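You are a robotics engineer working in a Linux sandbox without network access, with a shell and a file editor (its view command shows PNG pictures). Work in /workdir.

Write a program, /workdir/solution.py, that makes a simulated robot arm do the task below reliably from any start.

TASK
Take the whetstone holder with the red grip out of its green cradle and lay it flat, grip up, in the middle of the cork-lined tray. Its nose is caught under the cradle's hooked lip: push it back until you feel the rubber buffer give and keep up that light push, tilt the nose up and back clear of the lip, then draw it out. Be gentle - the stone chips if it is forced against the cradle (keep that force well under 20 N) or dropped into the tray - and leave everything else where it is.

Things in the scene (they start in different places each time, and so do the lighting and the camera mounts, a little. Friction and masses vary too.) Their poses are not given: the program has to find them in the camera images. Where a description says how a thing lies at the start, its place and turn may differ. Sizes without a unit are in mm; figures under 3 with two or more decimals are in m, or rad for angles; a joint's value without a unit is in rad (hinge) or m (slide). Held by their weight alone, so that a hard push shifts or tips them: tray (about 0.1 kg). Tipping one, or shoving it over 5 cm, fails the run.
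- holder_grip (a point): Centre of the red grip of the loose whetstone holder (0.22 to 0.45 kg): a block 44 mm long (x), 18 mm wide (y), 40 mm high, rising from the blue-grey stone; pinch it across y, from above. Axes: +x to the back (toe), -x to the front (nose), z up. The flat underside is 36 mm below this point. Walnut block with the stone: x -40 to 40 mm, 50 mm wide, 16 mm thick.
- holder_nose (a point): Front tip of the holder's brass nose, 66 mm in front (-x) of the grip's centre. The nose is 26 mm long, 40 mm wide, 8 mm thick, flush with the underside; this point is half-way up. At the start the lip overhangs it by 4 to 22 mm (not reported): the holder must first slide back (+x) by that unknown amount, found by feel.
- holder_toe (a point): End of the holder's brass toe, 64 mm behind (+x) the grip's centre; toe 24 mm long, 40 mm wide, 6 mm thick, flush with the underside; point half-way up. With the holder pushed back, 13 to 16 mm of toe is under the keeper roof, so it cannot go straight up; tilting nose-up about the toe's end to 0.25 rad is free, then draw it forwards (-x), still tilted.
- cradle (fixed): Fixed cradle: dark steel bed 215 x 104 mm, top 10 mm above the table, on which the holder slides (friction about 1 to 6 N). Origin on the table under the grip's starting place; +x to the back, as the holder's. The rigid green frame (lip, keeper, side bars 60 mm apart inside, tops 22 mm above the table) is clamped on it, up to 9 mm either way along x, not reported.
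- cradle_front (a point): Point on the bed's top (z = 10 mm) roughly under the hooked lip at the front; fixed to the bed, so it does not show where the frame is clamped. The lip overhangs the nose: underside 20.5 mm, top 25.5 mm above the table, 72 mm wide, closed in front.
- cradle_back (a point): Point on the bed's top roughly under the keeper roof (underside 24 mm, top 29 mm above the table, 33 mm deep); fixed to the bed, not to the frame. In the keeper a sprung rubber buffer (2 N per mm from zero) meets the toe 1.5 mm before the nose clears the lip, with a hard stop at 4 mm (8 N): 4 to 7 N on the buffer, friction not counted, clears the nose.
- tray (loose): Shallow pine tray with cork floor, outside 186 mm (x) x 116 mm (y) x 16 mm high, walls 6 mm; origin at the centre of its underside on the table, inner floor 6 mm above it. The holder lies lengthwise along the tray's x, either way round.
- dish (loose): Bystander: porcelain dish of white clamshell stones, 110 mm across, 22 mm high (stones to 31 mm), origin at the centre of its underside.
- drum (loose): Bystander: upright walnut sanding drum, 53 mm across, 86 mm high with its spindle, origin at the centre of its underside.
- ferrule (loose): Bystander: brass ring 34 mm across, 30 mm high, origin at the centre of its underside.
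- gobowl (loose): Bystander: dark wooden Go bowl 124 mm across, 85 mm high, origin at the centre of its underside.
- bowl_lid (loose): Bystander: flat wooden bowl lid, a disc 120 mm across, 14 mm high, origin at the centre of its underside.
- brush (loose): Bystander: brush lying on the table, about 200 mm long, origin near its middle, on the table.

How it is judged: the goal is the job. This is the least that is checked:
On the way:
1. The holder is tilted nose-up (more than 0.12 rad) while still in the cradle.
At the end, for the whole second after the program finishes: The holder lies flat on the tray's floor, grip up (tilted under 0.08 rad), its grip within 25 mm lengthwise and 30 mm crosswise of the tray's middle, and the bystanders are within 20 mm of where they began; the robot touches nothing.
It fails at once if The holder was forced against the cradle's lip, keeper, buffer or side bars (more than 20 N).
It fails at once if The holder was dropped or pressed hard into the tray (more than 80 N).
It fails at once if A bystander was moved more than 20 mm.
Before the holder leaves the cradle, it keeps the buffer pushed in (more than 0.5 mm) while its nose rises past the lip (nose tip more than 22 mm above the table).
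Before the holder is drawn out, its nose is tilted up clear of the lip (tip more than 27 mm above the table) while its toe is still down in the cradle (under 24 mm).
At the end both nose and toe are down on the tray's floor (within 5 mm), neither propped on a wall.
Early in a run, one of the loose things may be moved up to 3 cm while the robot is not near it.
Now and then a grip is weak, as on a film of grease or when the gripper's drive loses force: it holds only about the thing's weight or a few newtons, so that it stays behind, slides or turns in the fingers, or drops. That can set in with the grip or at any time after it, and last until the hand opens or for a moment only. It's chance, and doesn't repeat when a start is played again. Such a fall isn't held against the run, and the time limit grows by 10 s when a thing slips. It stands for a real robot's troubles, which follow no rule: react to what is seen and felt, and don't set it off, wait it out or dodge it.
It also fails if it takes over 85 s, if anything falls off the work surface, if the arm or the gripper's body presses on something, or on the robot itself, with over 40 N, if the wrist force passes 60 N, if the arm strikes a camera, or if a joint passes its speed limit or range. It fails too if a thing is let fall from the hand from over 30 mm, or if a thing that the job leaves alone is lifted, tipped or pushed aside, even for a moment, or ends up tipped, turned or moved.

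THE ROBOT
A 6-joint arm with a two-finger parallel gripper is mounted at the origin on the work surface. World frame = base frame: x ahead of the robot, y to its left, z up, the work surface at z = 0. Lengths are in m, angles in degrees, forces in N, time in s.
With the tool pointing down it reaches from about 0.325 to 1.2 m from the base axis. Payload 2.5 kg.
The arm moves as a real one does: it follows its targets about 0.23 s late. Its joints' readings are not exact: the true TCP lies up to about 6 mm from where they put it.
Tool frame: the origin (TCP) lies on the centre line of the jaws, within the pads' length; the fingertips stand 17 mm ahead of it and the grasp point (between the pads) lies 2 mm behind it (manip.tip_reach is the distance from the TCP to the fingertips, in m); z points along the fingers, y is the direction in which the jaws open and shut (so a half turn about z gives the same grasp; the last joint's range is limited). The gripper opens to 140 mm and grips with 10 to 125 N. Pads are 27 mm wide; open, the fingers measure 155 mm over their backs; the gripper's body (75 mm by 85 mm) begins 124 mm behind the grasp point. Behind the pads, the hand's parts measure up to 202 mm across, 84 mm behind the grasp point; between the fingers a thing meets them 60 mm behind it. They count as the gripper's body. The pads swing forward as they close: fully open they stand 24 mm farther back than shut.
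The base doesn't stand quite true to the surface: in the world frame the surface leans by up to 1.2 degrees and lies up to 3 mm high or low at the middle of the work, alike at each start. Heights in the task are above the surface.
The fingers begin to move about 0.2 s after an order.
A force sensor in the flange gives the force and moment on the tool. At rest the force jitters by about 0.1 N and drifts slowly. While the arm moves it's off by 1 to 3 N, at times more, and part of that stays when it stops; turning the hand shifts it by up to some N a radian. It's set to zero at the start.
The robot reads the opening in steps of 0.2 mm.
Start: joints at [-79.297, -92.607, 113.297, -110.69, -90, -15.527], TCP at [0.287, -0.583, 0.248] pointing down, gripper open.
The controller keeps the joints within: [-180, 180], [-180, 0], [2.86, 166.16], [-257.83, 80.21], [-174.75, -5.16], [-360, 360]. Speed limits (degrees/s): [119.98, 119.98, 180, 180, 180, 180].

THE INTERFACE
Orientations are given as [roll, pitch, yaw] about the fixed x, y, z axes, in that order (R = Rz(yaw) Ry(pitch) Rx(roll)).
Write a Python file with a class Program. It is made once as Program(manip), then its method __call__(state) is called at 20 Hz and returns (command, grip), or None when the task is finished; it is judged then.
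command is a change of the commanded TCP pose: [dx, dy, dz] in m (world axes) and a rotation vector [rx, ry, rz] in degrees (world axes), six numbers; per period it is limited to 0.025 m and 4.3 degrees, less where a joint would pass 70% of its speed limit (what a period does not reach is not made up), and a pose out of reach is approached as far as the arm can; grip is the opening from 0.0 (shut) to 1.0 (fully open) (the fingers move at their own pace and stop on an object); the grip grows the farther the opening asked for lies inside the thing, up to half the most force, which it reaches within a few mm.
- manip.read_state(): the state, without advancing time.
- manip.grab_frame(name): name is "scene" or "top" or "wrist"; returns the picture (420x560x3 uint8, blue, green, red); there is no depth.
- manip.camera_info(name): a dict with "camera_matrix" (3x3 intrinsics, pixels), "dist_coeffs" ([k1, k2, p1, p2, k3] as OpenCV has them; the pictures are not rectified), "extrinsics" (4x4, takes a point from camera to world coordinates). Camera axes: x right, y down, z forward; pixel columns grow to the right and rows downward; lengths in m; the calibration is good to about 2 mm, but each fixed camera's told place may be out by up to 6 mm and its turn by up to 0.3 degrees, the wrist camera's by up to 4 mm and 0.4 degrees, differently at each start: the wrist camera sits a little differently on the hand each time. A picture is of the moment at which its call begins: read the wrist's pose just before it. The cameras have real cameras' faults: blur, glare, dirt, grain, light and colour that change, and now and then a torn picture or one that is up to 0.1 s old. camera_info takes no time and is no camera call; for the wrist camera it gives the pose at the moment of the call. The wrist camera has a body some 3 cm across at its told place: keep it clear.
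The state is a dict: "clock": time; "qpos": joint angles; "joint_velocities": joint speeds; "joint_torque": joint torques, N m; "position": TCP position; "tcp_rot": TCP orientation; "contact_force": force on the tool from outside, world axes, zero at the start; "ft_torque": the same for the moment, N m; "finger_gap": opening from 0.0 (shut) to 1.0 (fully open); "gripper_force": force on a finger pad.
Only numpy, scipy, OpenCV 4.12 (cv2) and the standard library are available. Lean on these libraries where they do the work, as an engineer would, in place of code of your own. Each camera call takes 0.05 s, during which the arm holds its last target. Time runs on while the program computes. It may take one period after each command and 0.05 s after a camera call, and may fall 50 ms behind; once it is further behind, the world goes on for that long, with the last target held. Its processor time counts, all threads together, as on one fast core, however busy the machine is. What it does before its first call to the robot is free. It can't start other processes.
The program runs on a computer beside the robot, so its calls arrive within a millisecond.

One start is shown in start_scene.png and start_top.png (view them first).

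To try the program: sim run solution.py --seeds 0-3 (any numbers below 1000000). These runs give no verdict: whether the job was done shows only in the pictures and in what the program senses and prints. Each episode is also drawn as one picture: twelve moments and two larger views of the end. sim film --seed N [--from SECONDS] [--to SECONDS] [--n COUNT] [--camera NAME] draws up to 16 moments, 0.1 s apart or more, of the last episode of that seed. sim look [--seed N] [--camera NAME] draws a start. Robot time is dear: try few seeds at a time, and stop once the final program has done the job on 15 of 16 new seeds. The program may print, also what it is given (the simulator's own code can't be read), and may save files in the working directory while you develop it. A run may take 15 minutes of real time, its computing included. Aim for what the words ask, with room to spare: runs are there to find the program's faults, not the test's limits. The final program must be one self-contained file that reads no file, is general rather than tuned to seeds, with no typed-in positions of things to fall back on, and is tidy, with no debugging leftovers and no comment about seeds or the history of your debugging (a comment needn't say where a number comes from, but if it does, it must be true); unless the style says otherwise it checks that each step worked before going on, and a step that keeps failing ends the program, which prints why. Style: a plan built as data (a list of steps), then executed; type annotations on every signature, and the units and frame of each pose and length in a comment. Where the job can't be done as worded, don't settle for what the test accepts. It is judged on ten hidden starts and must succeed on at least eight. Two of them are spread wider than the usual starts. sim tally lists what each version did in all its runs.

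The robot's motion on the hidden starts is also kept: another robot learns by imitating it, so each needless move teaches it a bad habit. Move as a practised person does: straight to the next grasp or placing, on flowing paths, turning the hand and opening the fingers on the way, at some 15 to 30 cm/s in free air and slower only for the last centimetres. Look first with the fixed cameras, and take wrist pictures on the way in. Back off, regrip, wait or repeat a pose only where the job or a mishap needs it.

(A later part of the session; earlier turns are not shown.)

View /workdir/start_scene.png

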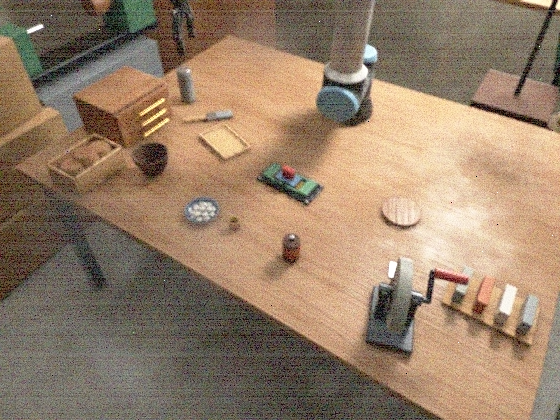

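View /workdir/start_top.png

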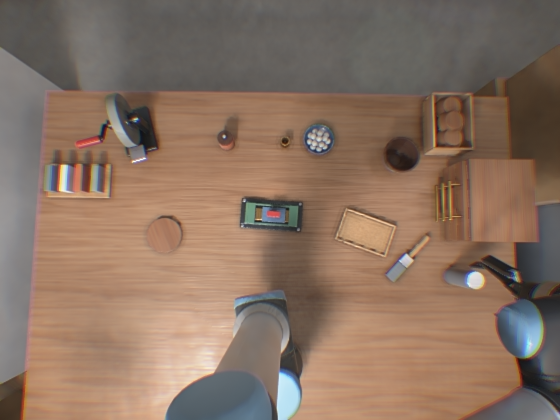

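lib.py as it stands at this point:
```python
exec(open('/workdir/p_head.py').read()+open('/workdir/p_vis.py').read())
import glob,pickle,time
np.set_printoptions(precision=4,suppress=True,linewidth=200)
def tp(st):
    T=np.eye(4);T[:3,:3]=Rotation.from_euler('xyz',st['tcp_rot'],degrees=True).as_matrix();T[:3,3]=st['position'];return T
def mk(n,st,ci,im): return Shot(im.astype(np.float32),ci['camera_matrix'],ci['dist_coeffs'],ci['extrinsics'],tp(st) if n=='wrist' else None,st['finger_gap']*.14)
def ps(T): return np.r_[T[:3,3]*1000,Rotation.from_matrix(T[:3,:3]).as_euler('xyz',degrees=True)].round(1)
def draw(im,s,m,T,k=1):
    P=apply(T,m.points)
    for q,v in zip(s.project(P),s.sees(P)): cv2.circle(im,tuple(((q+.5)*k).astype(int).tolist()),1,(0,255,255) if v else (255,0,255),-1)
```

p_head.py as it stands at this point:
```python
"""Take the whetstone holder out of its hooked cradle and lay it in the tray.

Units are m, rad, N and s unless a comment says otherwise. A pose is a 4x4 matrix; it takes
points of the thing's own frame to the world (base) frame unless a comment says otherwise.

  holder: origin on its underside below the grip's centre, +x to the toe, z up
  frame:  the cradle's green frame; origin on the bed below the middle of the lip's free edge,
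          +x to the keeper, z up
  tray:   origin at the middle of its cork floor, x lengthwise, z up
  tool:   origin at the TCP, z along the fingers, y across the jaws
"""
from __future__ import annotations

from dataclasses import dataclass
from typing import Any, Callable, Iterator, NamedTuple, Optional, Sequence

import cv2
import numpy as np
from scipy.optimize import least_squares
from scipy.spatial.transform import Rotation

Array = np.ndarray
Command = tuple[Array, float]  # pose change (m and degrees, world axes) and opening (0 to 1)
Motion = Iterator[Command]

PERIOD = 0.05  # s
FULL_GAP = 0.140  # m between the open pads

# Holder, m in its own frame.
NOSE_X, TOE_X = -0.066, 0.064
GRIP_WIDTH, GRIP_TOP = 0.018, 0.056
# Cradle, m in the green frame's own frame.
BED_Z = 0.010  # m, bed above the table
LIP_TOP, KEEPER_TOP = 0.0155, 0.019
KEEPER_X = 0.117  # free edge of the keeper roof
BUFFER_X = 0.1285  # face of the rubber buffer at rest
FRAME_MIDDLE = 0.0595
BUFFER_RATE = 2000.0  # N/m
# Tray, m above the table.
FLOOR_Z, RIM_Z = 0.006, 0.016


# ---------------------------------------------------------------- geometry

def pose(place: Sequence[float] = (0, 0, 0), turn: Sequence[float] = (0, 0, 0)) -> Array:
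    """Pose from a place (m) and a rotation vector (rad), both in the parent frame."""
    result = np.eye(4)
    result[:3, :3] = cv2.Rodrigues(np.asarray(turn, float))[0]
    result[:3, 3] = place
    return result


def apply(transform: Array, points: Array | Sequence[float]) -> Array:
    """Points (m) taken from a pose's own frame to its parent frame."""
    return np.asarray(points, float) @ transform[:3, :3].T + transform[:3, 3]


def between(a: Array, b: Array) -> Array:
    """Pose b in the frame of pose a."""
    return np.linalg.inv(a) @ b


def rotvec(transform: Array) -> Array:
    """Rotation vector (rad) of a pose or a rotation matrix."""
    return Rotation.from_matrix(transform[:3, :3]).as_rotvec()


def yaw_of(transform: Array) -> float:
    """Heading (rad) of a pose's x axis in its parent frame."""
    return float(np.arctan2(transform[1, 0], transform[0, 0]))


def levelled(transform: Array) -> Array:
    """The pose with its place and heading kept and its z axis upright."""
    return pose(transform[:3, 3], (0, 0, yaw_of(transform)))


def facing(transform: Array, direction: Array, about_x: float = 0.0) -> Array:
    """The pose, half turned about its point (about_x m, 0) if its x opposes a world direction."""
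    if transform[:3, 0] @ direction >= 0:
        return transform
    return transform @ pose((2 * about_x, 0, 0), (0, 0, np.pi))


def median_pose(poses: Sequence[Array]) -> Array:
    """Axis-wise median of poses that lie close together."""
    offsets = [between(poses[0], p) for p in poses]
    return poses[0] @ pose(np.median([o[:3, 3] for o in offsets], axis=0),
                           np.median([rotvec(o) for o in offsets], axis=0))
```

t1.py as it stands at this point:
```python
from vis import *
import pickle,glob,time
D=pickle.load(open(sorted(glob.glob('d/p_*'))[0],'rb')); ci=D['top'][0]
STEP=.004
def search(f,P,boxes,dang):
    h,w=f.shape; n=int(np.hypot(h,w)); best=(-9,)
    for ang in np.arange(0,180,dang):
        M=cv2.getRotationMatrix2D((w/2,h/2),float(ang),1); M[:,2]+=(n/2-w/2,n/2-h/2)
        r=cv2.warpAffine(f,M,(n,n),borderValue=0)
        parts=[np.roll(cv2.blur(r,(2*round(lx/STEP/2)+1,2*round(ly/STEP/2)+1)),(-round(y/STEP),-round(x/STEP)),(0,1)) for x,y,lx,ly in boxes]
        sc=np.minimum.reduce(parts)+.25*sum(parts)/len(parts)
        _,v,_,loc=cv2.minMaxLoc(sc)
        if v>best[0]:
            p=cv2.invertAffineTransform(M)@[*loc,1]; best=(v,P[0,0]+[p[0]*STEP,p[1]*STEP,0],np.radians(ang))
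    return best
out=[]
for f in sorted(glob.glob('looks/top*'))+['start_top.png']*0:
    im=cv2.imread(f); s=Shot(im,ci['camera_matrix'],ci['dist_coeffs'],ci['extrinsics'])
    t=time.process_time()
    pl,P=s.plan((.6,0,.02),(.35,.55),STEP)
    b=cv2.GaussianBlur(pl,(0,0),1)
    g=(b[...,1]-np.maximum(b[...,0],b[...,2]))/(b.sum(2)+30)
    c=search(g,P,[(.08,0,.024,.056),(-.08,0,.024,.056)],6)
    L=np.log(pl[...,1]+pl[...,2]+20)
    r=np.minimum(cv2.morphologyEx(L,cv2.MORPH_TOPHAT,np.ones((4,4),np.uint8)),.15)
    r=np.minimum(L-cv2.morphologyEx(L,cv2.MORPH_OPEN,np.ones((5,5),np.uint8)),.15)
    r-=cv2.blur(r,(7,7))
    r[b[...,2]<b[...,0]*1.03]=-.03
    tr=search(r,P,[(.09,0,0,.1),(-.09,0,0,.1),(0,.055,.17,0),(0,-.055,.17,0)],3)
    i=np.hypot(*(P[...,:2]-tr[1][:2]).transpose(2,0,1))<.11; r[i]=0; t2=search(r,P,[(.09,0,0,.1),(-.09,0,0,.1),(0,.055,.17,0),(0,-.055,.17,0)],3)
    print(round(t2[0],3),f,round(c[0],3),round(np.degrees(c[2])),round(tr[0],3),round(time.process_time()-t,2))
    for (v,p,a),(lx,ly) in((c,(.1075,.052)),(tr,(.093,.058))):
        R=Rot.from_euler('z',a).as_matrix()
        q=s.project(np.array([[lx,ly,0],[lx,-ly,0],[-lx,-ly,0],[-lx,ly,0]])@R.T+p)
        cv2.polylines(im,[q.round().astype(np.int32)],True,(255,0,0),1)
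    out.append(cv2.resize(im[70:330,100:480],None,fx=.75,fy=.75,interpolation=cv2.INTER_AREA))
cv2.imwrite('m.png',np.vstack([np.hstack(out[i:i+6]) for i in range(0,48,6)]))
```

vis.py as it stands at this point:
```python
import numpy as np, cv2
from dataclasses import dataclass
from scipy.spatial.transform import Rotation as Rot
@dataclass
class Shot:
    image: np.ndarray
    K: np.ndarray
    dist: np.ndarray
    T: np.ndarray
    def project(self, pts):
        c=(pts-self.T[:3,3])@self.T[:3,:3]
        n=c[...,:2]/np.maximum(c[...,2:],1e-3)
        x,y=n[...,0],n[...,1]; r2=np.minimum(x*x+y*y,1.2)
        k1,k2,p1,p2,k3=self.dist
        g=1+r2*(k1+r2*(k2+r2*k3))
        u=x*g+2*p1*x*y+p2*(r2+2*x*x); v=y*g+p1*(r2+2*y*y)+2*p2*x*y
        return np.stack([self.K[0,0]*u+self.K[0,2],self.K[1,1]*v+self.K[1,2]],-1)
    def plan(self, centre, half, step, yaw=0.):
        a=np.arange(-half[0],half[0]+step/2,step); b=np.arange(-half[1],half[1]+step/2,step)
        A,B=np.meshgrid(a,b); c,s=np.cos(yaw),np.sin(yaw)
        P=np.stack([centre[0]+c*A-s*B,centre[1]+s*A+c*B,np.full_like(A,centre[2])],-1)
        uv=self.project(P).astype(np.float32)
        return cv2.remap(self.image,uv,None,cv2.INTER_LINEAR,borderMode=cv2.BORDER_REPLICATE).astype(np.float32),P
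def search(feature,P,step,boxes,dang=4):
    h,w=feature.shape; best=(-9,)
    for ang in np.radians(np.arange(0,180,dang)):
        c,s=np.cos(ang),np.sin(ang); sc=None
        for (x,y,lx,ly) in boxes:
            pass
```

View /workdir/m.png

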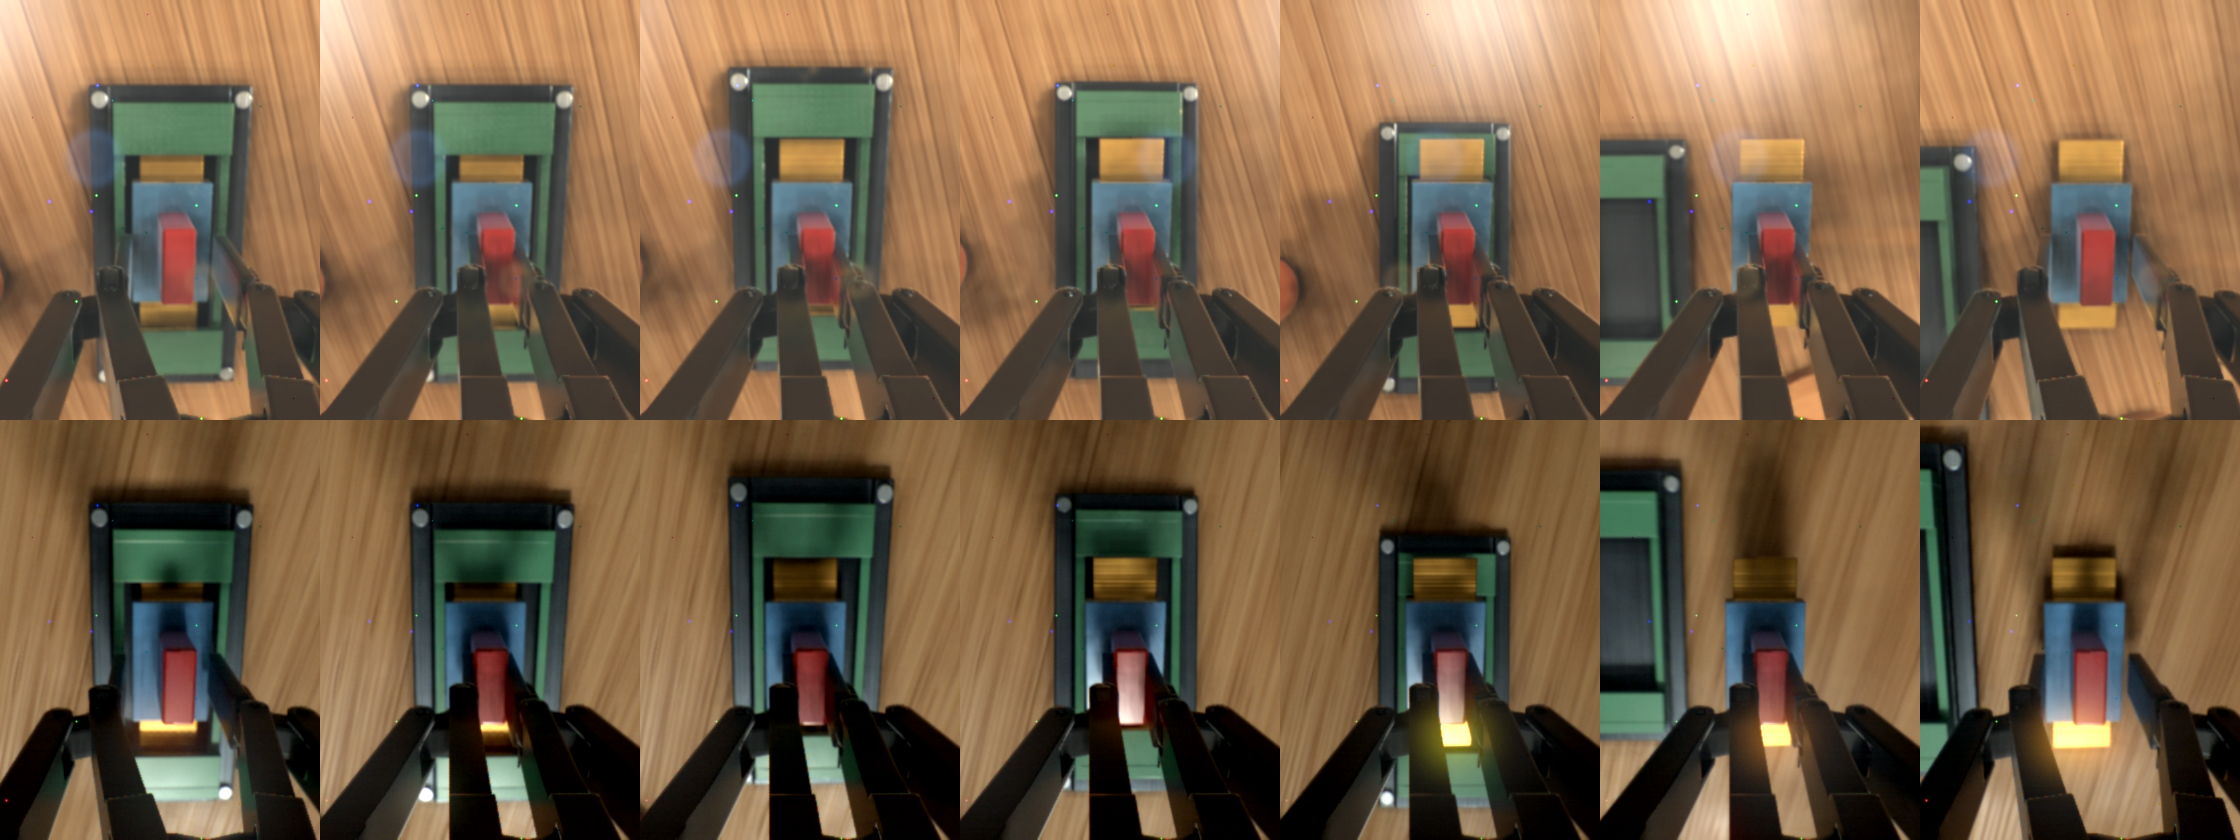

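```bash
cd /workdir; python3 - <<'E'
s=open('p_head.py').read()
s=s.replace('''FLOOR_Z, RIM_Z = 0.006, 0.016
''','''FLOOR_Z, RIM_Z = 0.006, 0.016

WORK_CENTRE, WORK_HALF = (0.6, 0.0), (0.32, 0.55)  # m, world x and y: the area that is searched
TRAVEL_SPEED, TURN_SPEED = 0.28, 1.0  # m/s and rad/s in free air
GRASP_Z = 0.040  # m, TCP above the holder's underside
HOVER = 0.090  # m above the grasp at which the wrist camera starts to look
OPEN_GAP = 0.050  # m
FLOAT = 0.0014  # m of lift that takes the holder off the bed, so that only the buffer is felt
PUSH = 5.6  # N on the buffer
PUSH_LEVER = 0.36  # m, moment at the flange per N on the toe
ARM_RATE = 15000.0  # N/m, stiffness of the arm at the toe
TILT = 0.22  # rad, nose up
CRADLE_FORCE = 13.0  # N at which any move in the cradle is broken off
CARRY_LOW, CARRY_HIGH = 0.050, 0.108  # m, underside above the table: past low and tall things
GOOD_FIT = 0.7  # share of an outline that must match
TRIES = 4  # failures of one step that end the program
''').replace("GRIP_WIDTH, GRIP_TOP = 0.018, 0.056","GRIP_WIDTH = 0.018").replace("LIP_TOP, KEEPER_TOP = 0.0155, 0.019\n","").replace("FRAME_MIDDLE = 0.0595","FRAME_MIDDLE = 0.0595  # x half-way between the frame's ends")
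s=s.replace('''def levelled(''','''def tilt_of(transform: Array) -> float:
    """Angle (rad) by which a pose's -x end is raised in its parent frame."""
    return float(-np.arcsin(transform[2, 0]))


def turned_about(pivot: Array, turn: Array) -> Array:
    """World motion that turns by a rotation vector (rad) about a point (m)."""
    return pose(pivot, turn) @ pose(-pivot)


def levelled(''')
open('p_head.py','w').write(s)
s=open('p_vis.py').read()
s+='''def footprint(place: Array, half_x: float, half_y: float) -> Array:
    """World corners (m) of a rectangle about a pose."""
    return apply(place, np.array([(1, 1, 0), (1, -1, 0), (-1, -1, 0), (-1, 1, 0)]) * (half_x, half_y, 0))


def way_is_bare(shot: Shot, ends: Sequence[Array], known: Sequence[Array]) -> bool:
    """Whether the table shows nothing between two holder poses but the known things (world poses)."""
    way, others = np.zeros((2, *shot.image.shape[:2]), np.uint8)
    corners = shot.project(np.vstack([footprint(end, 0.085, 0.06) for end in ends]))
    cv2.fillConvexPoly(way, cv2.convexHull(corners.astype(np.int32)), 1)
    for place in known:
        cv2.fillConvexPoly(others, shot.project(footprint(place, 0.135, 0.078)).astype(np.int32), 1)
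    light = cv2.GaussianBlur(np.log(shot.image.mean(-1) + 10), (0, 0), 1.5)
    contrast = cv2.morphologyEx(light, cv2.MORPH_GRADIENT, np.ones((5, 5), np.uint8))
    return int((contrast[way > others] > 0.3).sum()) < 8


'''
open('p_vis.py','w').write(s)
s=open('p_arm.py').read()
s=s.replace('''    @property
    def goal(''','''    @property
    def moment(self) -> Array:
        """Moment at the flange, N m, world."""
        return np.array(self.state["ft_torque"])

    @property
    def goal(''')
open('p_arm.py','w').write(s)
E
cat > p_job.py <<'E'
# ---------------------------------------------------------------- the job

# How far a guess may be out, along (m) and about (rad) the thing's own x, y and z.
ON_TABLE = (0.01, 0.01, 0.006, 0.01, 0.002, 0.1)
ON_BED = (0.01, 0.01, 0.0003, 0.02, 0.001, 0.1)
ANYHOW = (0.01, 0.01, 0.01, 0.1, 0.1, 0.1)
IN_HAND = (0.005, 0.003, 0.003, 0.005, 0.05, 0.02)


class Mishap(Exception):
    """A step did not work."""


class Job:
    """What is known of the scene, and the steps that act on it. Poses are in the world frame."""

    def __init__(self, arm: Arm) -> None:
        self.arm = arm
        self.frame = np.eye(4)
        self.frame_settled = False  # whether the wrist camera has fixed the frame's pose
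        self.tray = np.eye(4)
        self.resting = np.eye(4)  # holder's pose when last seen lying, or let go
        self.held: Optional[Array] = None  # holder's pose in the tool frame while it is gripped
        self.overview: Optional[Shot] = None  # picture of the table before the arm came over it
        self.overview_things: list[Array] = []  # cradle and tray as seen in it
        self.zero_force, self.zero_moment = np.zeros(3), np.zeros(3)  # readings with the hand empty

    # -- where the holder is

    @property
    def holder(self) -> Array:
        return self.resting if self.held is None else self.arm.tool @ self.held

    def toe_is_down(self) -> bool:
        """Whether the toe is down between the cradle's side bars."""
        x, y, z = apply(between(self.frame, self.holder), (TOE_X, 0, 0))
        return 0.06 < x < 0.14 and abs(y) < 0.015 and z < 0.009

    def nose_is_caught(self) -> bool:
        """Whether the holder lies in the cradle with its nose below the top of the lip."""
        return self.toe_is_down() and tilt_of(between(self.frame, self.holder)) < 0.085

    def holder_in_tray(self) -> bool:
        """Whether the holder lies flat in the middle of the tray, both ends well off the walls."""
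        lying = between(self.tray, self.holder)
        ends = abs(footprint(lying, 0.066, 0.025))
        return bool(abs(lying[0, 3]) < 0.015 and abs(lying[1, 3]) < 0.018 and abs(lying[2, 3]) < 0.007
                    and lying[2, 2] > np.cos(0.07) and (ends[:, :2] < (0.084, 0.049)).all())

    def grasp_pose(self) -> Array:
        """Tool pose that pinches the resting holder, the way round nearest to the hand's."""
        return facing(self.resting @ pose((0, 0, GRASP_Z), (0, np.pi, 0)), self.arm.goal[:3, 0])

    # -- seeing

    def find_afar(self, pattern: Pattern, centre: Sequence[float],
                  half: Sequence[float]) -> Optional[Array]:
        """Level pose of a thing in a world area (m) from the fixed cameras, if they show it."""
        best_score, best = pattern.least, None
        for name in ("top", "scene"):
            score, found = search(self.arm.picture(name), pattern, centre, half)
            if score > best_score:
                best_score, best = score, found
            if best_score > 2.5 * pattern.least:
                break
        return best

    def sight_frame(self, shot: Shot) -> Optional[Array]:
        """The green frame's pose from a wrist picture."""
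        middle, yaw = self.frame @ pose((FRAME_MIDDLE, 0, 0)), yaw_of(self.frame)
        middle = search(shot, FRAME_PATTERN, middle[:2, 3], (0.13, 0.13), (yaw - 0.14, yaw + 0.15))[1]
        match, frame = fit(shot, FRAME_OUTLINE, middle @ pose((-FRAME_MIDDLE, 0, 0)), ON_TABLE)
        return frame if match > GOOD_FIT else None

    def sight_on_bed(self, shot: Shot, frame: Array) -> Optional[Array]:
        """The holder's pose from a wrist picture, given that it lies flat in the frame (world pose)."""
        middle, yaw = apply(frame, (FRAME_MIDDLE, 0, 0)), yaw_of(frame)
        guess = search(shot, HOLDER_PATTERN, middle[:2], (0.07, 0.07), (yaw, yaw + 0.01))[1]
        guess[2, 3] = middle[2]
        match, holder = fit(shot, HOLDER_OUTLINE, guess, ON_BED)
        return holder if match > GOOD_FIT else None

    def sight_loose(self, shot: Shot, reach: float) -> Optional[Array]:
        """The holder's pose from a wrist picture, lying anyhow within reach (m) of its last place."""
        last = self.holder
        match, holder = fit(shot, HOLDER_OUTLINE, last, ANYHOW)
        if match < 0.85:
            score, guess = search(shot, HOLDER_PATTERN, last[:2, 3], (reach + 0.05, reach + 0.05))
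            if score > HOLDER_PATTERN.least:
                guess = facing(guess, last[:3, 0])
                starts = [guess @ pose((0, 0, rise), (0, tilt, 0))
                          for rise, tilt in ((-0.006, 0), (0.014, 0), (0.004, 0.18), (0.004, -0.18))]
                fits = [fit(shot, HOLDER_OUTLINE, start, ANYHOW, (16, 10, 5, 3)) for start in starts]
                match, holder = max([(match, holder), *fits], key=lambda result: result[0])
        return holder if match > GOOD_FIT else None

    def sight_tray(self, shot: Shot) -> bool:
        """Update the tray's pose from a wrist picture; returns whether it was seen."""
        match, tray = fit(shot, TRAY_OUTLINE, self.tray, ON_TABLE, (16, 6, 3))
        if match < GOOD_FIT:
            yaw = yaw_of(self.tray)
            guess = search(shot, TRAY_PATTERN, self.tray[:2, 3], (0.15, 0.15), (yaw - 0.3, yaw + 0.31))[1]
            match, tray = fit(shot, TRAY_OUTLINE, guess, ON_TABLE)
        if match > GOOD_FIT:
            self.tray = levelled(tray)
        return match > GOOD_FIT

    def has_slipped(self, shot: Shot) -> bool:
        """Whether the holder has moved in the fingers; if so, its place there is updated."""
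        for attempt in range(3):  # a single picture may be torn
            shot = self.arm.picture("wrist") if attempt else shot
            match, holder = fit(shot, HOLDER_OUTLINE, shot.tool @ self.held, IN_HAND)
            moved = between(shot.tool @ self.held, holder)
            grip_shift = apply(moved, (0, 0, GRASP_Z)) - (0, 0, GRASP_Z)
            if (match > GOOD_FIT and (abs(grip_shift) < (0.003, 0.003, 0.005)).all()
                    and abs(tilt_of(moved)) < 0.05):
                return False
        holder = self.sight_loose(shot, 0.02)
        if holder is not None:
            self.held = between(shot.tool, holder)
        return True

    # -- feeling and moving

    def buffer_force(self) -> float:
        """Push on the toe (N) along the cradle, from the moment, which is quieter than the force."""
        return float((self.arm.moment - self.zero_moment) @ self.frame[:3, 1]) / PUSH_LEVER

    def pressed(self, limit: float) -> bool:
        """Whether the force on the tool is over a limit (N); if so, the arm stops where it is."""
        over = bool(np.linalg.norm(self.arm.force - self.zero_force) > limit)
        if over:
            self.arm.set_target(self.arm.tool)
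        return over

    def tick(self, limit: float) -> Motion:
        """One period of motion, watching the force (limit in N) and the grip."""
        yield self.arm.command()
        if self.pressed(limit):
            raise Mishap(f"met more than {limit:.0f} N")
        if self.held is not None and self.arm.gap < GRIP_WIDTH / 2:
            self.resting, self.held = self.holder, None
            self.arm.set_target(self.arm.sent)
            raise Mishap("the holder slipped out of the fingers")

    def run(self, seconds: float, limit: float = 20.0) -> Motion:
        """Let the strokes run for a time, with a force limit in N."""
        for _ in range(int(np.ceil(seconds / PERIOD - 1e-6))):
            yield from self.tick(limit)

    def carry_to(self, holder: Array, duration: Optional[float] = None, delay: float = 0.0) -> None:
        """Add a stroke that brings the gripped holder to a world pose."""
        self.arm.head_for(holder @ np.linalg.inv(self.held), duration, delay)

    def swing(self, angle: float, duration: float) -> Iterator[float]:
        """Set targets that raise the nose by an angle (rad) about the toe's end; yields the angle."""
        start = self.arm.goal
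        toe = apply(self.holder, (TOE_X, 0, 0.002))
        stroke = Stroke(np.zeros(3), angle * self.frame[:3, 1], duration, 0.0)
        while stroke.time < duration:
            stroke.time += PERIOD
            self.arm.set_target(turned_about(toe, stroke.share() * stroke.turn) @ start)
            yield stroke.share() * angle

    def touch_down(self, gap: float, overrun: float) -> Generator[Command, None, bool]:
        """Lower the hand until the holder is borne; returns whether that was felt.

        gap: m by which the present goal is thought to leave it above its support.
        overrun: m that the hand may go on beyond that.
        """
        arm = self.arm
        arm.head_for(pose((0, 0, -max(gap - 0.003, 0))) @ arm.goal, 0.5 + gap / 0.12)
        creep = min(gap, 0.003) + overrun
        start = max(arm.time_left - 0.3, 0.0)
        arm.head_for(pose((0, 0, -creep)) @ arm.goal, 0.5 + creep / 0.008, start)
        loads = [arm.force[2]]
        while arm.time_left > 0:
            yield from self.tick(25.0)
            if arm.force[2] > min(np.median(loads[-12:]) + 4.5, self.zero_force[2] + 6):
                arm.set_target(pose((0, 0, 0.0002)) @ arm.tool)
                return True
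            loads.append(arm.force[2])
        return False

    # -- the steps

    def survey(self) -> Motion:
        """Find the cradle and the tray with the fixed cameras."""
        middle = self.find_afar(FRAME_PATTERN, WORK_CENTRE, WORK_HALF)
        tray = self.find_afar(TRAY_PATTERN, WORK_CENTRE, WORK_HALF)
        if middle is None or tray is None:
            raise Mishap("the fixed cameras don't show the " + ("cradle" if middle is None else "tray"))
        self.overview, self.overview_things = self.arm.picture("top"), [middle, tray]
        self.resting = facing(middle, -self.arm.tool[:3, 0])
        self.frame, self.tray = self.resting @ pose((-FRAME_MIDDLE, 0, 0)), tray
        yield from ()

    def approach(self) -> Motion:
        """Fly to above the grip, turning the hand and setting the fingers on the way."""
        arm = self.arm
        arm.opening = OPEN_GAP
        hover = self.grasp_pose() @ pose((0, 0, -HOVER))
        rise = hover[2, 3] - arm.goal[2, 3]
        if rise > 0.02:
            arm.head_for(pose((0, 0, rise)) @ arm.goal)
        arm.head_for(hover, delay=0.4 if rise > 0.02 else 0.0)
        yield from self.run(arm.time_left - 0.3)

    def astride(self) -> bool:
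        """Whether the open fingers already stand on either side of the grip."""
        offset = between(self.grasp_pose(), self.arm.goal)
        return bool((abs(offset[:3, 3]) < (0.03, 0.01, HOVER)).all() and abs(yaw_of(offset)) < 0.2)

    def descend(self) -> Motion:
        """Come down around the grip, steering by wrist pictures."""
        arm = self.arm
        drop = np.linalg.norm(arm.goal[:3, 3] - self.grasp_pose()[:3, 3])
        arm.head_for(self.grasp_pose(), 0.6 + drop / 0.09)
        yield from self.run(0.3)
        frames, holders = [], []
        for attempt in range(5):
            yield from self.run(0.15, CRADLE_FORCE)
            shot = arm.picture("wrist")
            frame = self.frame if self.frame_settled else self.sight_frame(shot)
            if self.frame_settled and not self.nose_is_caught():
                holder = self.sight_loose(shot, 0.02)
            else:
                holder = None if frame is None else self.sight_on_bed(shot, frame)
            if holder is not None:
                if not self.frame_settled and not holders:
                    reverse = holder @ pose(turn=(0, 0, np.pi))
                    if bolt_contrast(shot, reverse) > 2 * max(bolt_contrast(shot, holder), 20):
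                        self.frame = facing(frame, reverse[:3, 0], FRAME_MIDDLE)
                        continue
                frames.append(frame)
                holders.append(holder)
                self.frame, self.resting = median_pose(frames), median_pose(holders)
                arm.head_for(self.grasp_pose(), 0.5)
            if len(holders) == 3 or (attempt >= 2 and not holders):
                break
        if not holders:
            arm.set_target(arm.sent)
            raise Mishap("the wrist camera doesn't show the holder")
        self.frame_settled = True
        yield from self.run(arm.time_left - 0.15, CRADLE_FORCE)

    def grip(self) -> Motion:
        """Close the fingers softly, and note how the holder sits in them."""
        arm = self.arm
        readings = []
        for opening in (0.044, 0.038, 0.033, 0.029, 0.026, 0.0235, 0.0215, 0.02, 0.0185, 0.017,
                        0.0155, 0.013, 0.0):  # m
            arm.opening = opening
            yield from self.tick(25.0)
            if arm.gap > 0.028:
                readings.append((arm.force, arm.moment))
        self.zero_force, self.zero_moment = np.mean(readings[-4:], axis=0)
        tray = self.find_afar(TRAY_PATTERN, self.tray[:2, 3], (0.15, 0.15))  # it may have been moved
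        if tray is not None:
            self.tray = tray
        yield from self.run(0.1, 25.0)
        if abs(arm.gap - GRIP_WIDTH) > 0.005 or arm.state["gripper_force"] < 25:
            raise Mishap(f"no firm hold: gap {arm.gap * 1000:.0f} mm, {arm.state['gripper_force']:.0f} N")
        for _ in range(3):
            shot = arm.picture("wrist")
            match, holder = fit(shot, HOLDER_OUTLINE, self.resting, (0.003, 0.005, 0.001, 0.005, 0.01, 0.05))
            if match > GOOD_FIT:
                self.held = between(shot.tool, holder)
                return
        raise Mishap("the wrist camera doesn't show the holder between the fingers")

    def push_back(self) -> Motion:
        """Float the holder back along the middle of the cradle until the buffer gives."""
        arm = self.arm
        back, side, up = self.frame[:3, :3].T
        lying = between(self.frame, self.holder)
        origin = arm.tool[:3, 3]
        free = BUFFER_X - TOE_X - lying[0, 3]  # m to the buffer, as seen
        straighten = turned_about(origin, -yaw_of(lying) * up)
        arm.head_for(pose(FLOAT * up - lying[1, 3] * side) @ straighten @ arm.goal, 0.3)
        start = arm.goal
        travel = max(free - 0.001, 0.0)
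        arm.head_for(pose(travel * back) @ start, 0.35 + travel / 0.05, 0.15)
        yield from self.run(arm.time_left, CRADLE_FORCE)
        for _ in range(50):
            force, reached = self.buffer_force(), (arm.tool[:3, 3] - origin) @ back
            overshoot = reached - force / BUFFER_RATE - free  # m from the seen to the felt buffer
            if overshoot > 0.003:
                raise Mishap("no buffer was felt where it should be")
            if abs(force - PUSH) < 0.6 and overshoot > -0.002:
                return
            wanted = reached + (PUSH - force) / BUFFER_RATE + PUSH / ARM_RATE
            travel += float(np.clip(wanted - travel, -0.0002 if force > 1 else 0.0, 0.0006))
            arm.set_target(pose(travel * back) @ start)
            yield from self.tick(CRADLE_FORCE)
        raise Mishap("the push did not settle on the buffer")

    def tilt(self) -> Motion:
        """Raise the nose about the toe's end, which keeps the buffer pushed in."""
        caught = self.nose_is_caught()
        angle = TILT - tilt_of(between(self.frame, self.holder))
        for _ in self.swing(angle, 0.5 + abs(angle) / 0.25):
            yield from self.tick(CRADLE_FORCE)
            if caught and self.nose_is_caught() and self.buffer_force() < 2.0:
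                self.arm.set_target(self.arm.tool)
                raise Mishap("the push on the buffer was lost")
        if self.has_slipped(self.arm.picture("wrist")):
            raise Mishap("the holder turned in the fingers")

    def draw_out(self) -> Motion:
        """Draw the tilted holder forwards until its toe is out from under the keeper."""
        arm = self.arm
        tilted = arm.goal @ self.held
        distance = apply(between(self.frame, tilted), (TOE_X, 0, 0))[0] - (KEEPER_X - 0.012)
        if distance > 0:
            self.carry_to(tilted @ pose((-distance, 0, 0)), 0.7)
            yield from self.run(arm.time_left - 0.1, CRADLE_FORCE)
            if self.has_slipped(arm.picture("wrist")):
                raise Mishap("the holder stayed behind in the cradle")

    def tray_pose(self, height: float) -> Array:
        """Holder's pose at a height (m) over the middle of the tray's floor, turned the least."""
        return pose((0, 0, height)) @ facing(self.tray, (self.arm.goal @ self.held)[:3, 0])

    def carry(self) -> Motion:
        """Lift the holder, level it and take it to the tray, as low as the things on the way allow."""
        arm = self.arm
        start = levelled(arm.goal @ self.held)
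        bare = way_is_bare(self.overview, [start, self.tray], self.overview_things)
        height = CARRY_LOW if bare else CARRY_HIGH
        start[2, 3] = height
        self.carry_to(start, 0.9 if bare else 1.1)
        self.carry_to(self.tray_pose(height - self.tray[2, 3]), delay=0.35 if bare else 0.55)
        yield from self.run(0.7, CRADLE_FORCE)
        yield from self.run(arm.time_left - 0.25)

    def set_down(self) -> Motion:
        """Sink into the tray, centring by wrist pictures, until the floor takes the weight."""
        arm = self.arm
        above = 0.020  # m over the floor, still clear of the walls
        self.carry_to(self.tray_pose(above), 0.6 + ((arm.goal @ self.held)[2, 3] - 0.026) / 0.12)
        yield from self.run(arm.time_left - 0.4)
        seen = 0
        for attempt in range(3):
            shot = arm.picture("wrist")
            if attempt == 0:
                self.has_slipped(shot)
            seen += self.sight_tray(shot)
            self.carry_to(self.tray_pose(above), 0.5)
            if seen == 2:
                break
            yield from self.run(0.2)
        if not (yield from self.touch_down(above if seen else above - 0.006, 0.016)):
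            raise Mishap("the tray's floor was not felt")

    def open_fingers(self) -> Motion:
        """Let go of whatever is between the fingers."""
        self.resting, self.held = self.holder, None
        self.arm.opening = OPEN_GAP
        for _ in range(20):
            yield self.arm.command()
            if self.arm.gap > GRIP_WIDTH + 0.005:
                return
        raise Mishap("the fingers don't open")

    def withdraw(self) -> Motion:
        """Rise clear of the holder and check how it lies."""
        arm = self.arm
        arm.head_for(pose((0, 0, 0.07)) @ arm.goal)
        yield from self.run(arm.time_left + 0.2)
        for _ in range(3):
            shot = arm.picture("wrist")
            self.sight_tray(shot)
            holder = self.sight_loose(shot, 0.03)
            if holder is not None:
                self.resting = holder
                if self.holder_in_tray():
                    return
        raise Mishap("the holder isn't seen flat in the middle of the tray")

    # -- after a mishap

    def lay_down(self) -> Motion:
        """Give the holder's weight back to whatever is below it."""
        arm = self.arm
        for _ in range(5):
            yield arm.command()
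        self.has_slipped(arm.picture("wrist"))
        support = 0.0  # m, world z
        if self.toe_is_down():
            support = self.frame[2, 3]
            angle = tilt_of(between(self.frame, self.holder))
            limit = np.linalg.norm(arm.force - self.zero_force) + 4
            for _ in self.swing(-angle, 0.5 + abs(angle) / 0.1) if angle > 0.03 else ():
                yield arm.command()
                if self.pressed(max(limit, 8.0)):
                    break
        lowest = footprint(arm.goal @ self.held, 0.065, 0.02)[:, 2].min()
        yield from self.touch_down(0.0, max(lowest - support, 0.0) + 0.004)

    def find_again(self) -> Motion:
        """Look for the holder from where the hand is, then from above, then with the fixed cameras."""
        arm = self.arm
        yield from self.run(0.25)
        for attempt in range(3):
            holder = self.sight_loose(arm.picture("wrist"), 0.03 if attempt == 0 else 0.1)
            if holder is not None:
                self.resting = holder
                if self.toe_is_down() or self.astride():
                    self.resting = facing(holder, self.frame[:3, 0])
                return
            if attempt == 1:
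                holder = self.find_afar(HOLDER_PATTERN, WORK_CENTRE, WORK_HALF)
                self.resting = self.resting if holder is None else holder
            self.resting = levelled(self.resting)
            self.resting[2, 3] = BED_Z + 0.02
            yield from self.approach()
            yield from self.run(0.6)
        raise Mishap("the holder can't be found lying grip up")


# ---------------------------------------------------------------- the plan

class Step(NamedTuple):
    name: str
    action: Callable[[Job], Motion]
    needed: Callable[[Job], bool] = lambda job: True


def off_the_tray(job: Job) -> bool:
    return job.held is not None or not job.holder_in_tray()


PLAN = [
    Step("survey the table", Job.survey, lambda job: job.overview is None),
    Step("fly to the holder", Job.approach, lambda job: off_the_tray(job) and not job.astride()),
    Step("come down on the grip", Job.descend, off_the_tray),
    Step("grip", Job.grip, off_the_tray),
    Step("push back on the buffer", Job.push_back, Job.nose_is_caught),
    Step("tilt the nose clear", Job.tilt, Job.toe_is_down),
    Step("draw out", Job.draw_out, Job.toe_is_down),
    Step("carry to the tray", Job.carry, off_the_tray),
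    Step("set down", Job.set_down, off_the_tray),
    Step("let go", Job.open_fingers, lambda job: job.held is not None),
    Step("withdraw and check", Job.withdraw),
]

# Run after a mishap, before the plan is taken up again.
RECOVERY = [
    Step("lay the holder down", Job.lay_down, lambda job: job.held is not None),
    Step("open the fingers", Job.open_fingers, lambda job: job.arm.opening < OPEN_GAP),
    Step("find the holder again", Job.find_again, lambda job: job.frame_settled),
]


class Program:
    def __init__(self, manip: Any) -> None:
        self.arm = Arm(manip)
        self.job = Job(self.arm)
        self.commands = self.execute()

    def execute(self) -> Motion:
        """Work through the plan; a mishap puts the recovery steps and the plan in its place."""
        failures: Counter[str] = Counter()
        steps = list(PLAN)
        while steps:
            step = steps.pop(0)
            try:
                if step.needed(self.job):
                    yield from step.action(self.job)
            except Mishap as mishap:
                failures[step.name] += 1
                print(f"{self.arm.state['clock']:.1f} s, {step.name}: {mishap}")
                if failures[step.name] >= TRIES:
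                    print(f"Giving up: '{step.name}' failed {TRIES} times.")
                    return
                steps = RECOVERY + PLAN
        print("The holder lies flat in the middle of the tray.")

    def __call__(self, state: dict[str, Any]) -> Optional[Command]:
        self.arm.state = state
        return next(self.commands, None)
E
sed -i 's/^from dataclasses import dataclass/from collections import Counter\nfrom dataclasses import dataclass/; s/Callable, Iterator,/Callable, Generator, Iterator,/' p_head.py
cat > dev_tail.py <<'E'

import pickle,time
_P=Program; _fit=fit; LOG={'ticks':[],'shots':[],'fits':[]}; PH=['']
def _ps(T): return np.r_[T[:3,3]*1000,Rotation.from_matrix(T[:3,:3]).as_euler('xyz',degrees=True)].round(1).tolist()
def fit(shot,model,*a):
    r=_fit(shot,model,*a); LOG['fits'].append((len(LOG['shots'])-1,PH[0],{id(HOLDER_OUTLINE):'H',id(FRAME_OUTLINE):'F',id(TRAY_OUTLINE):'T'}[id(model)],*r)); return r
_pic=Arm.picture
def pic(s,n):
    sh=_pic(s,n); LOG['shots'].append((n,PH[0],s.state['clock'],dict(vars(sh),image=sh.image.astype(np.uint8)))); return sh
Arm.picture=pic
def wrap(st):
    def act(job):
        PH[0]=st.name; t=job.arm.state['clock']; n=len(LOG['ticks']); x=''
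        try: yield from st.action(job)
        finally:
            f=[np.linalg.norm(k[1]['contact_force']-job.zero_force) for k in LOG['ticks'][n+1:]]+[np.linalg.norm(job.arm.force-job.zero_force)]
            if st.name[:4] in('come','grip','push','tilt','draw','find','lay '): x=f"inframe {_ps(between(job.frame,job.holder))} buf {job.buffer_force():.1f}"
            if st.name[:4] in('set ','with'): x=f"intray {_ps(between(job.tray,job.holder))}"
            if st.name[:4]=='carr': x=f"z {job.holder[2,3]:.3f}"
            if st.name[:4] not in('surv','fly '): print(f"  {t:5.1f} {st.name[:10]:10} F{max(f):4.1f} {x}")
    return st._replace(action=act)
PLAN=[wrap(s) for s in PLAN]; RECOVERY=[wrap(s) for s in RECOVERY]
INJECT=None
class Program(_P):
    def __call__(s,st):
        r=super().__call__(st)
        LOG['ticks'].append((PH[0],st,s.arm.sent.copy(),s.job.buffer_force()))
        if r is not None and INJECT: r=INJECT(s,st,r)
        if r is None:
            LOG['frame']=s.job.frame; fn=f'/workdir/d/c_{int(time.time()*1000)%10**8}.pkl'; pickle.dump(LOG,open(fn,'wb')); print(fn,'minfit',{k:round(min([f[3] for f in LOG['fits'] if f[2]==k],default=0),2) for k in 'FHT'})
        return r
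E
cat > build.sh <<'E'
cat p_head.py p_vis.py p_arm.py p_job.py > solution.py; cat solution.py dev_tail.py > dev.py
E
sh build.sh
cat > t5.py <<'E'
from lib import *
D=pickle.load(open(sorted(glob.glob('d/p_*'))[0],'rb')); ci=D['top'][0]
for f in sorted(glob.glob('looks/top*')):
    s=mk('top',D['st'],ci,cv2.imread(f))
    c=search(s,FRAME_PATTERN,WORK_CENTRE,WORK_HALF)[1]; tr=search(s,TRAY_PATTERN,WORK_CENTRE,WORK_HALF)[1]
    c=facing(c,np.array([0,1,0]))
    P=pose((.8,.15,0),(0,0,1.57)); Q=pose((.8,.05,0),(0,0,1.57))
    print(f[-7:-4],way_is_bare(s,[c@pose((-.018,0,0)),tr],[c,tr]),way_is_bare(s,[P,Q],[c,tr]),end=' | ')
E
python3 t5.py; sim run dev.py --seeds 3-4
```

```text
100 True False | 101 True False | 102 True False | 103 True False | 104 True False | 105 True False | 106 True False | 107 True False | 108 True False | 109 True False | 110 True False | 111 False False | 112 True False | 113 False False | 114 True False | 115 True False | 116 True False | 117 True False | 118 True False | 119 True False | 120 True False | 121 False False | 122 True False | 123 True False | 124 True False | 125 True True | 126 True False | 127 True False | 128 True False | 129 True False | 130 True False | 131 True False | 132 True False | 133 True False | 134 True False | 135 True False | 136 False False | 137 True False | 138 True False | 139 True False | 140 True False | 141 True False | 142 True False | 143 True False | 144 True False | 145 True False | 146 True False | 147 True False | seed 3: ran (22.34 s, 0.09 s of it while the program computed)
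  peaks (forces smoothed over 0.04 s; joint_speed as a share of its limit): {'wrist_N': 10.92, 'joint_speed': 0.35}
  printed:
        3.4 come down  F 2.6 inframe [48.2, -0.6, -0.0, -1.3, 0.0, -0.1] buf 0.0
        5.0 grip       F 6.2 inframe [48.2, -2.3, -0.2, -1.3, -0.5, -0.1] buf -0.0
        5.8 push back  F 6.1 inframe [68.3, 0.4, 0.9, -1.3, -0.5, -0.0] buf 1.0
    7.4 s, push back on the buffer: no buffer was felt where it should be
        7.4 lay the ho F 2.4 inframe [64.1, -0.3, -3.6, -2.5, -0.3, -0.2] buf -0.0
        9.0 open the f F 1.6 
        9.3 find the h F 0.7 inframe [64.3, -0.1, -1.6, -1.8, -0.6, -0.5] buf -0.0
        9.5 come down  F 1.6 inframe [63.4, 0.0, -0.2, -1.4, 0.0, -0.2] buf 0.0
       10.8 grip       F 4.5 inframe [63.8, -1.6, -0.1, -1.4, -0.3, -0.2] buf -0.0
       11.6 push back  F 5.7 inframe [66.5, 0.6, 0.8, -1.4, -0.2, -0.0] buf 5.1
       12.8 tilt the n F 7.5 inframe [67.7, 0.6, 14.1, -1.4, 11.8, 0.0] buf 3.9
       14.2 draw out   F 6.6 inframe [53.7, 0.6, 18.1, -1.4, 12.6, 0.0] buf -2.3
       14.9 carry to t F 6.2 z 0.108
       17.4 set down   F 6.1 intray [0.1, 0.2, 0.0, 0.0, -0.0, -0.0]
       19.8 let go     F12.5 
       20.0 withdraw a F 2.4 intray [0.6, -1.2, 0.3, -1.7, -0.8, 0.2]
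    The holder lies flat in the middle of the tray.
    /workdir/d/c_22054761.pkl minfit {'F': 0.99, 'H': 0.88, 'T': 0.97}
seed 4: ran (16.03 s, 0.08 s of it while the program computed)
  peaks (forces smoothed over 0.04 s; joint_speed as a share of its limit): {'wrist_N': 11.16, 'joint_speed': 0.32}
  printed:
        3.2 come down  F 7.1 inframe [45.4, 0.4, 0.0, -1.2, 0.0, 0.0] buf -0.4
        4.8 grip       F 5.2 inframe [45.7, -1.3, -0.2, -1.2, -1.0, 0.1] buf 0.1
        5.6 push back  F 5.8 inframe [66.4, 0.6, 0.6, -1.2, -0.9, -0.0] buf 5.0
        7.4 tilt the n F 8.9 inframe [67.4, 0.5, 14.8, -1.2, 11.8, -0.0] buf 5.6
        8.9 draw out   F 8.0 inframe [53.6, 0.5, 18.9, -1.2, 12.6, 0.0] buf -2.2
        9.5 carry to t F 6.1 z 0.050
       11.5 set down   F 7.6 intray [0.0, 0.0, -0.7, 0.0, -0.0, 0.0]
       13.5 let go     F12.9 
       13.7 withdraw a F 6.1 intray [0.5, -1.7, 1.2, -1.5, 0.0, -0.2]
    The holder lies flat in the middle of the tray.
    /workdir/d/c_22032569.pkl minfit {'F': 0.9, 'H': 0.99, 'T': 1.0}
seed 3 drawn, picture: /workdir/pics/film_9_3.png
seed 4 drawn, picture: /workdir/pics/film_9_4.png
2 run
```

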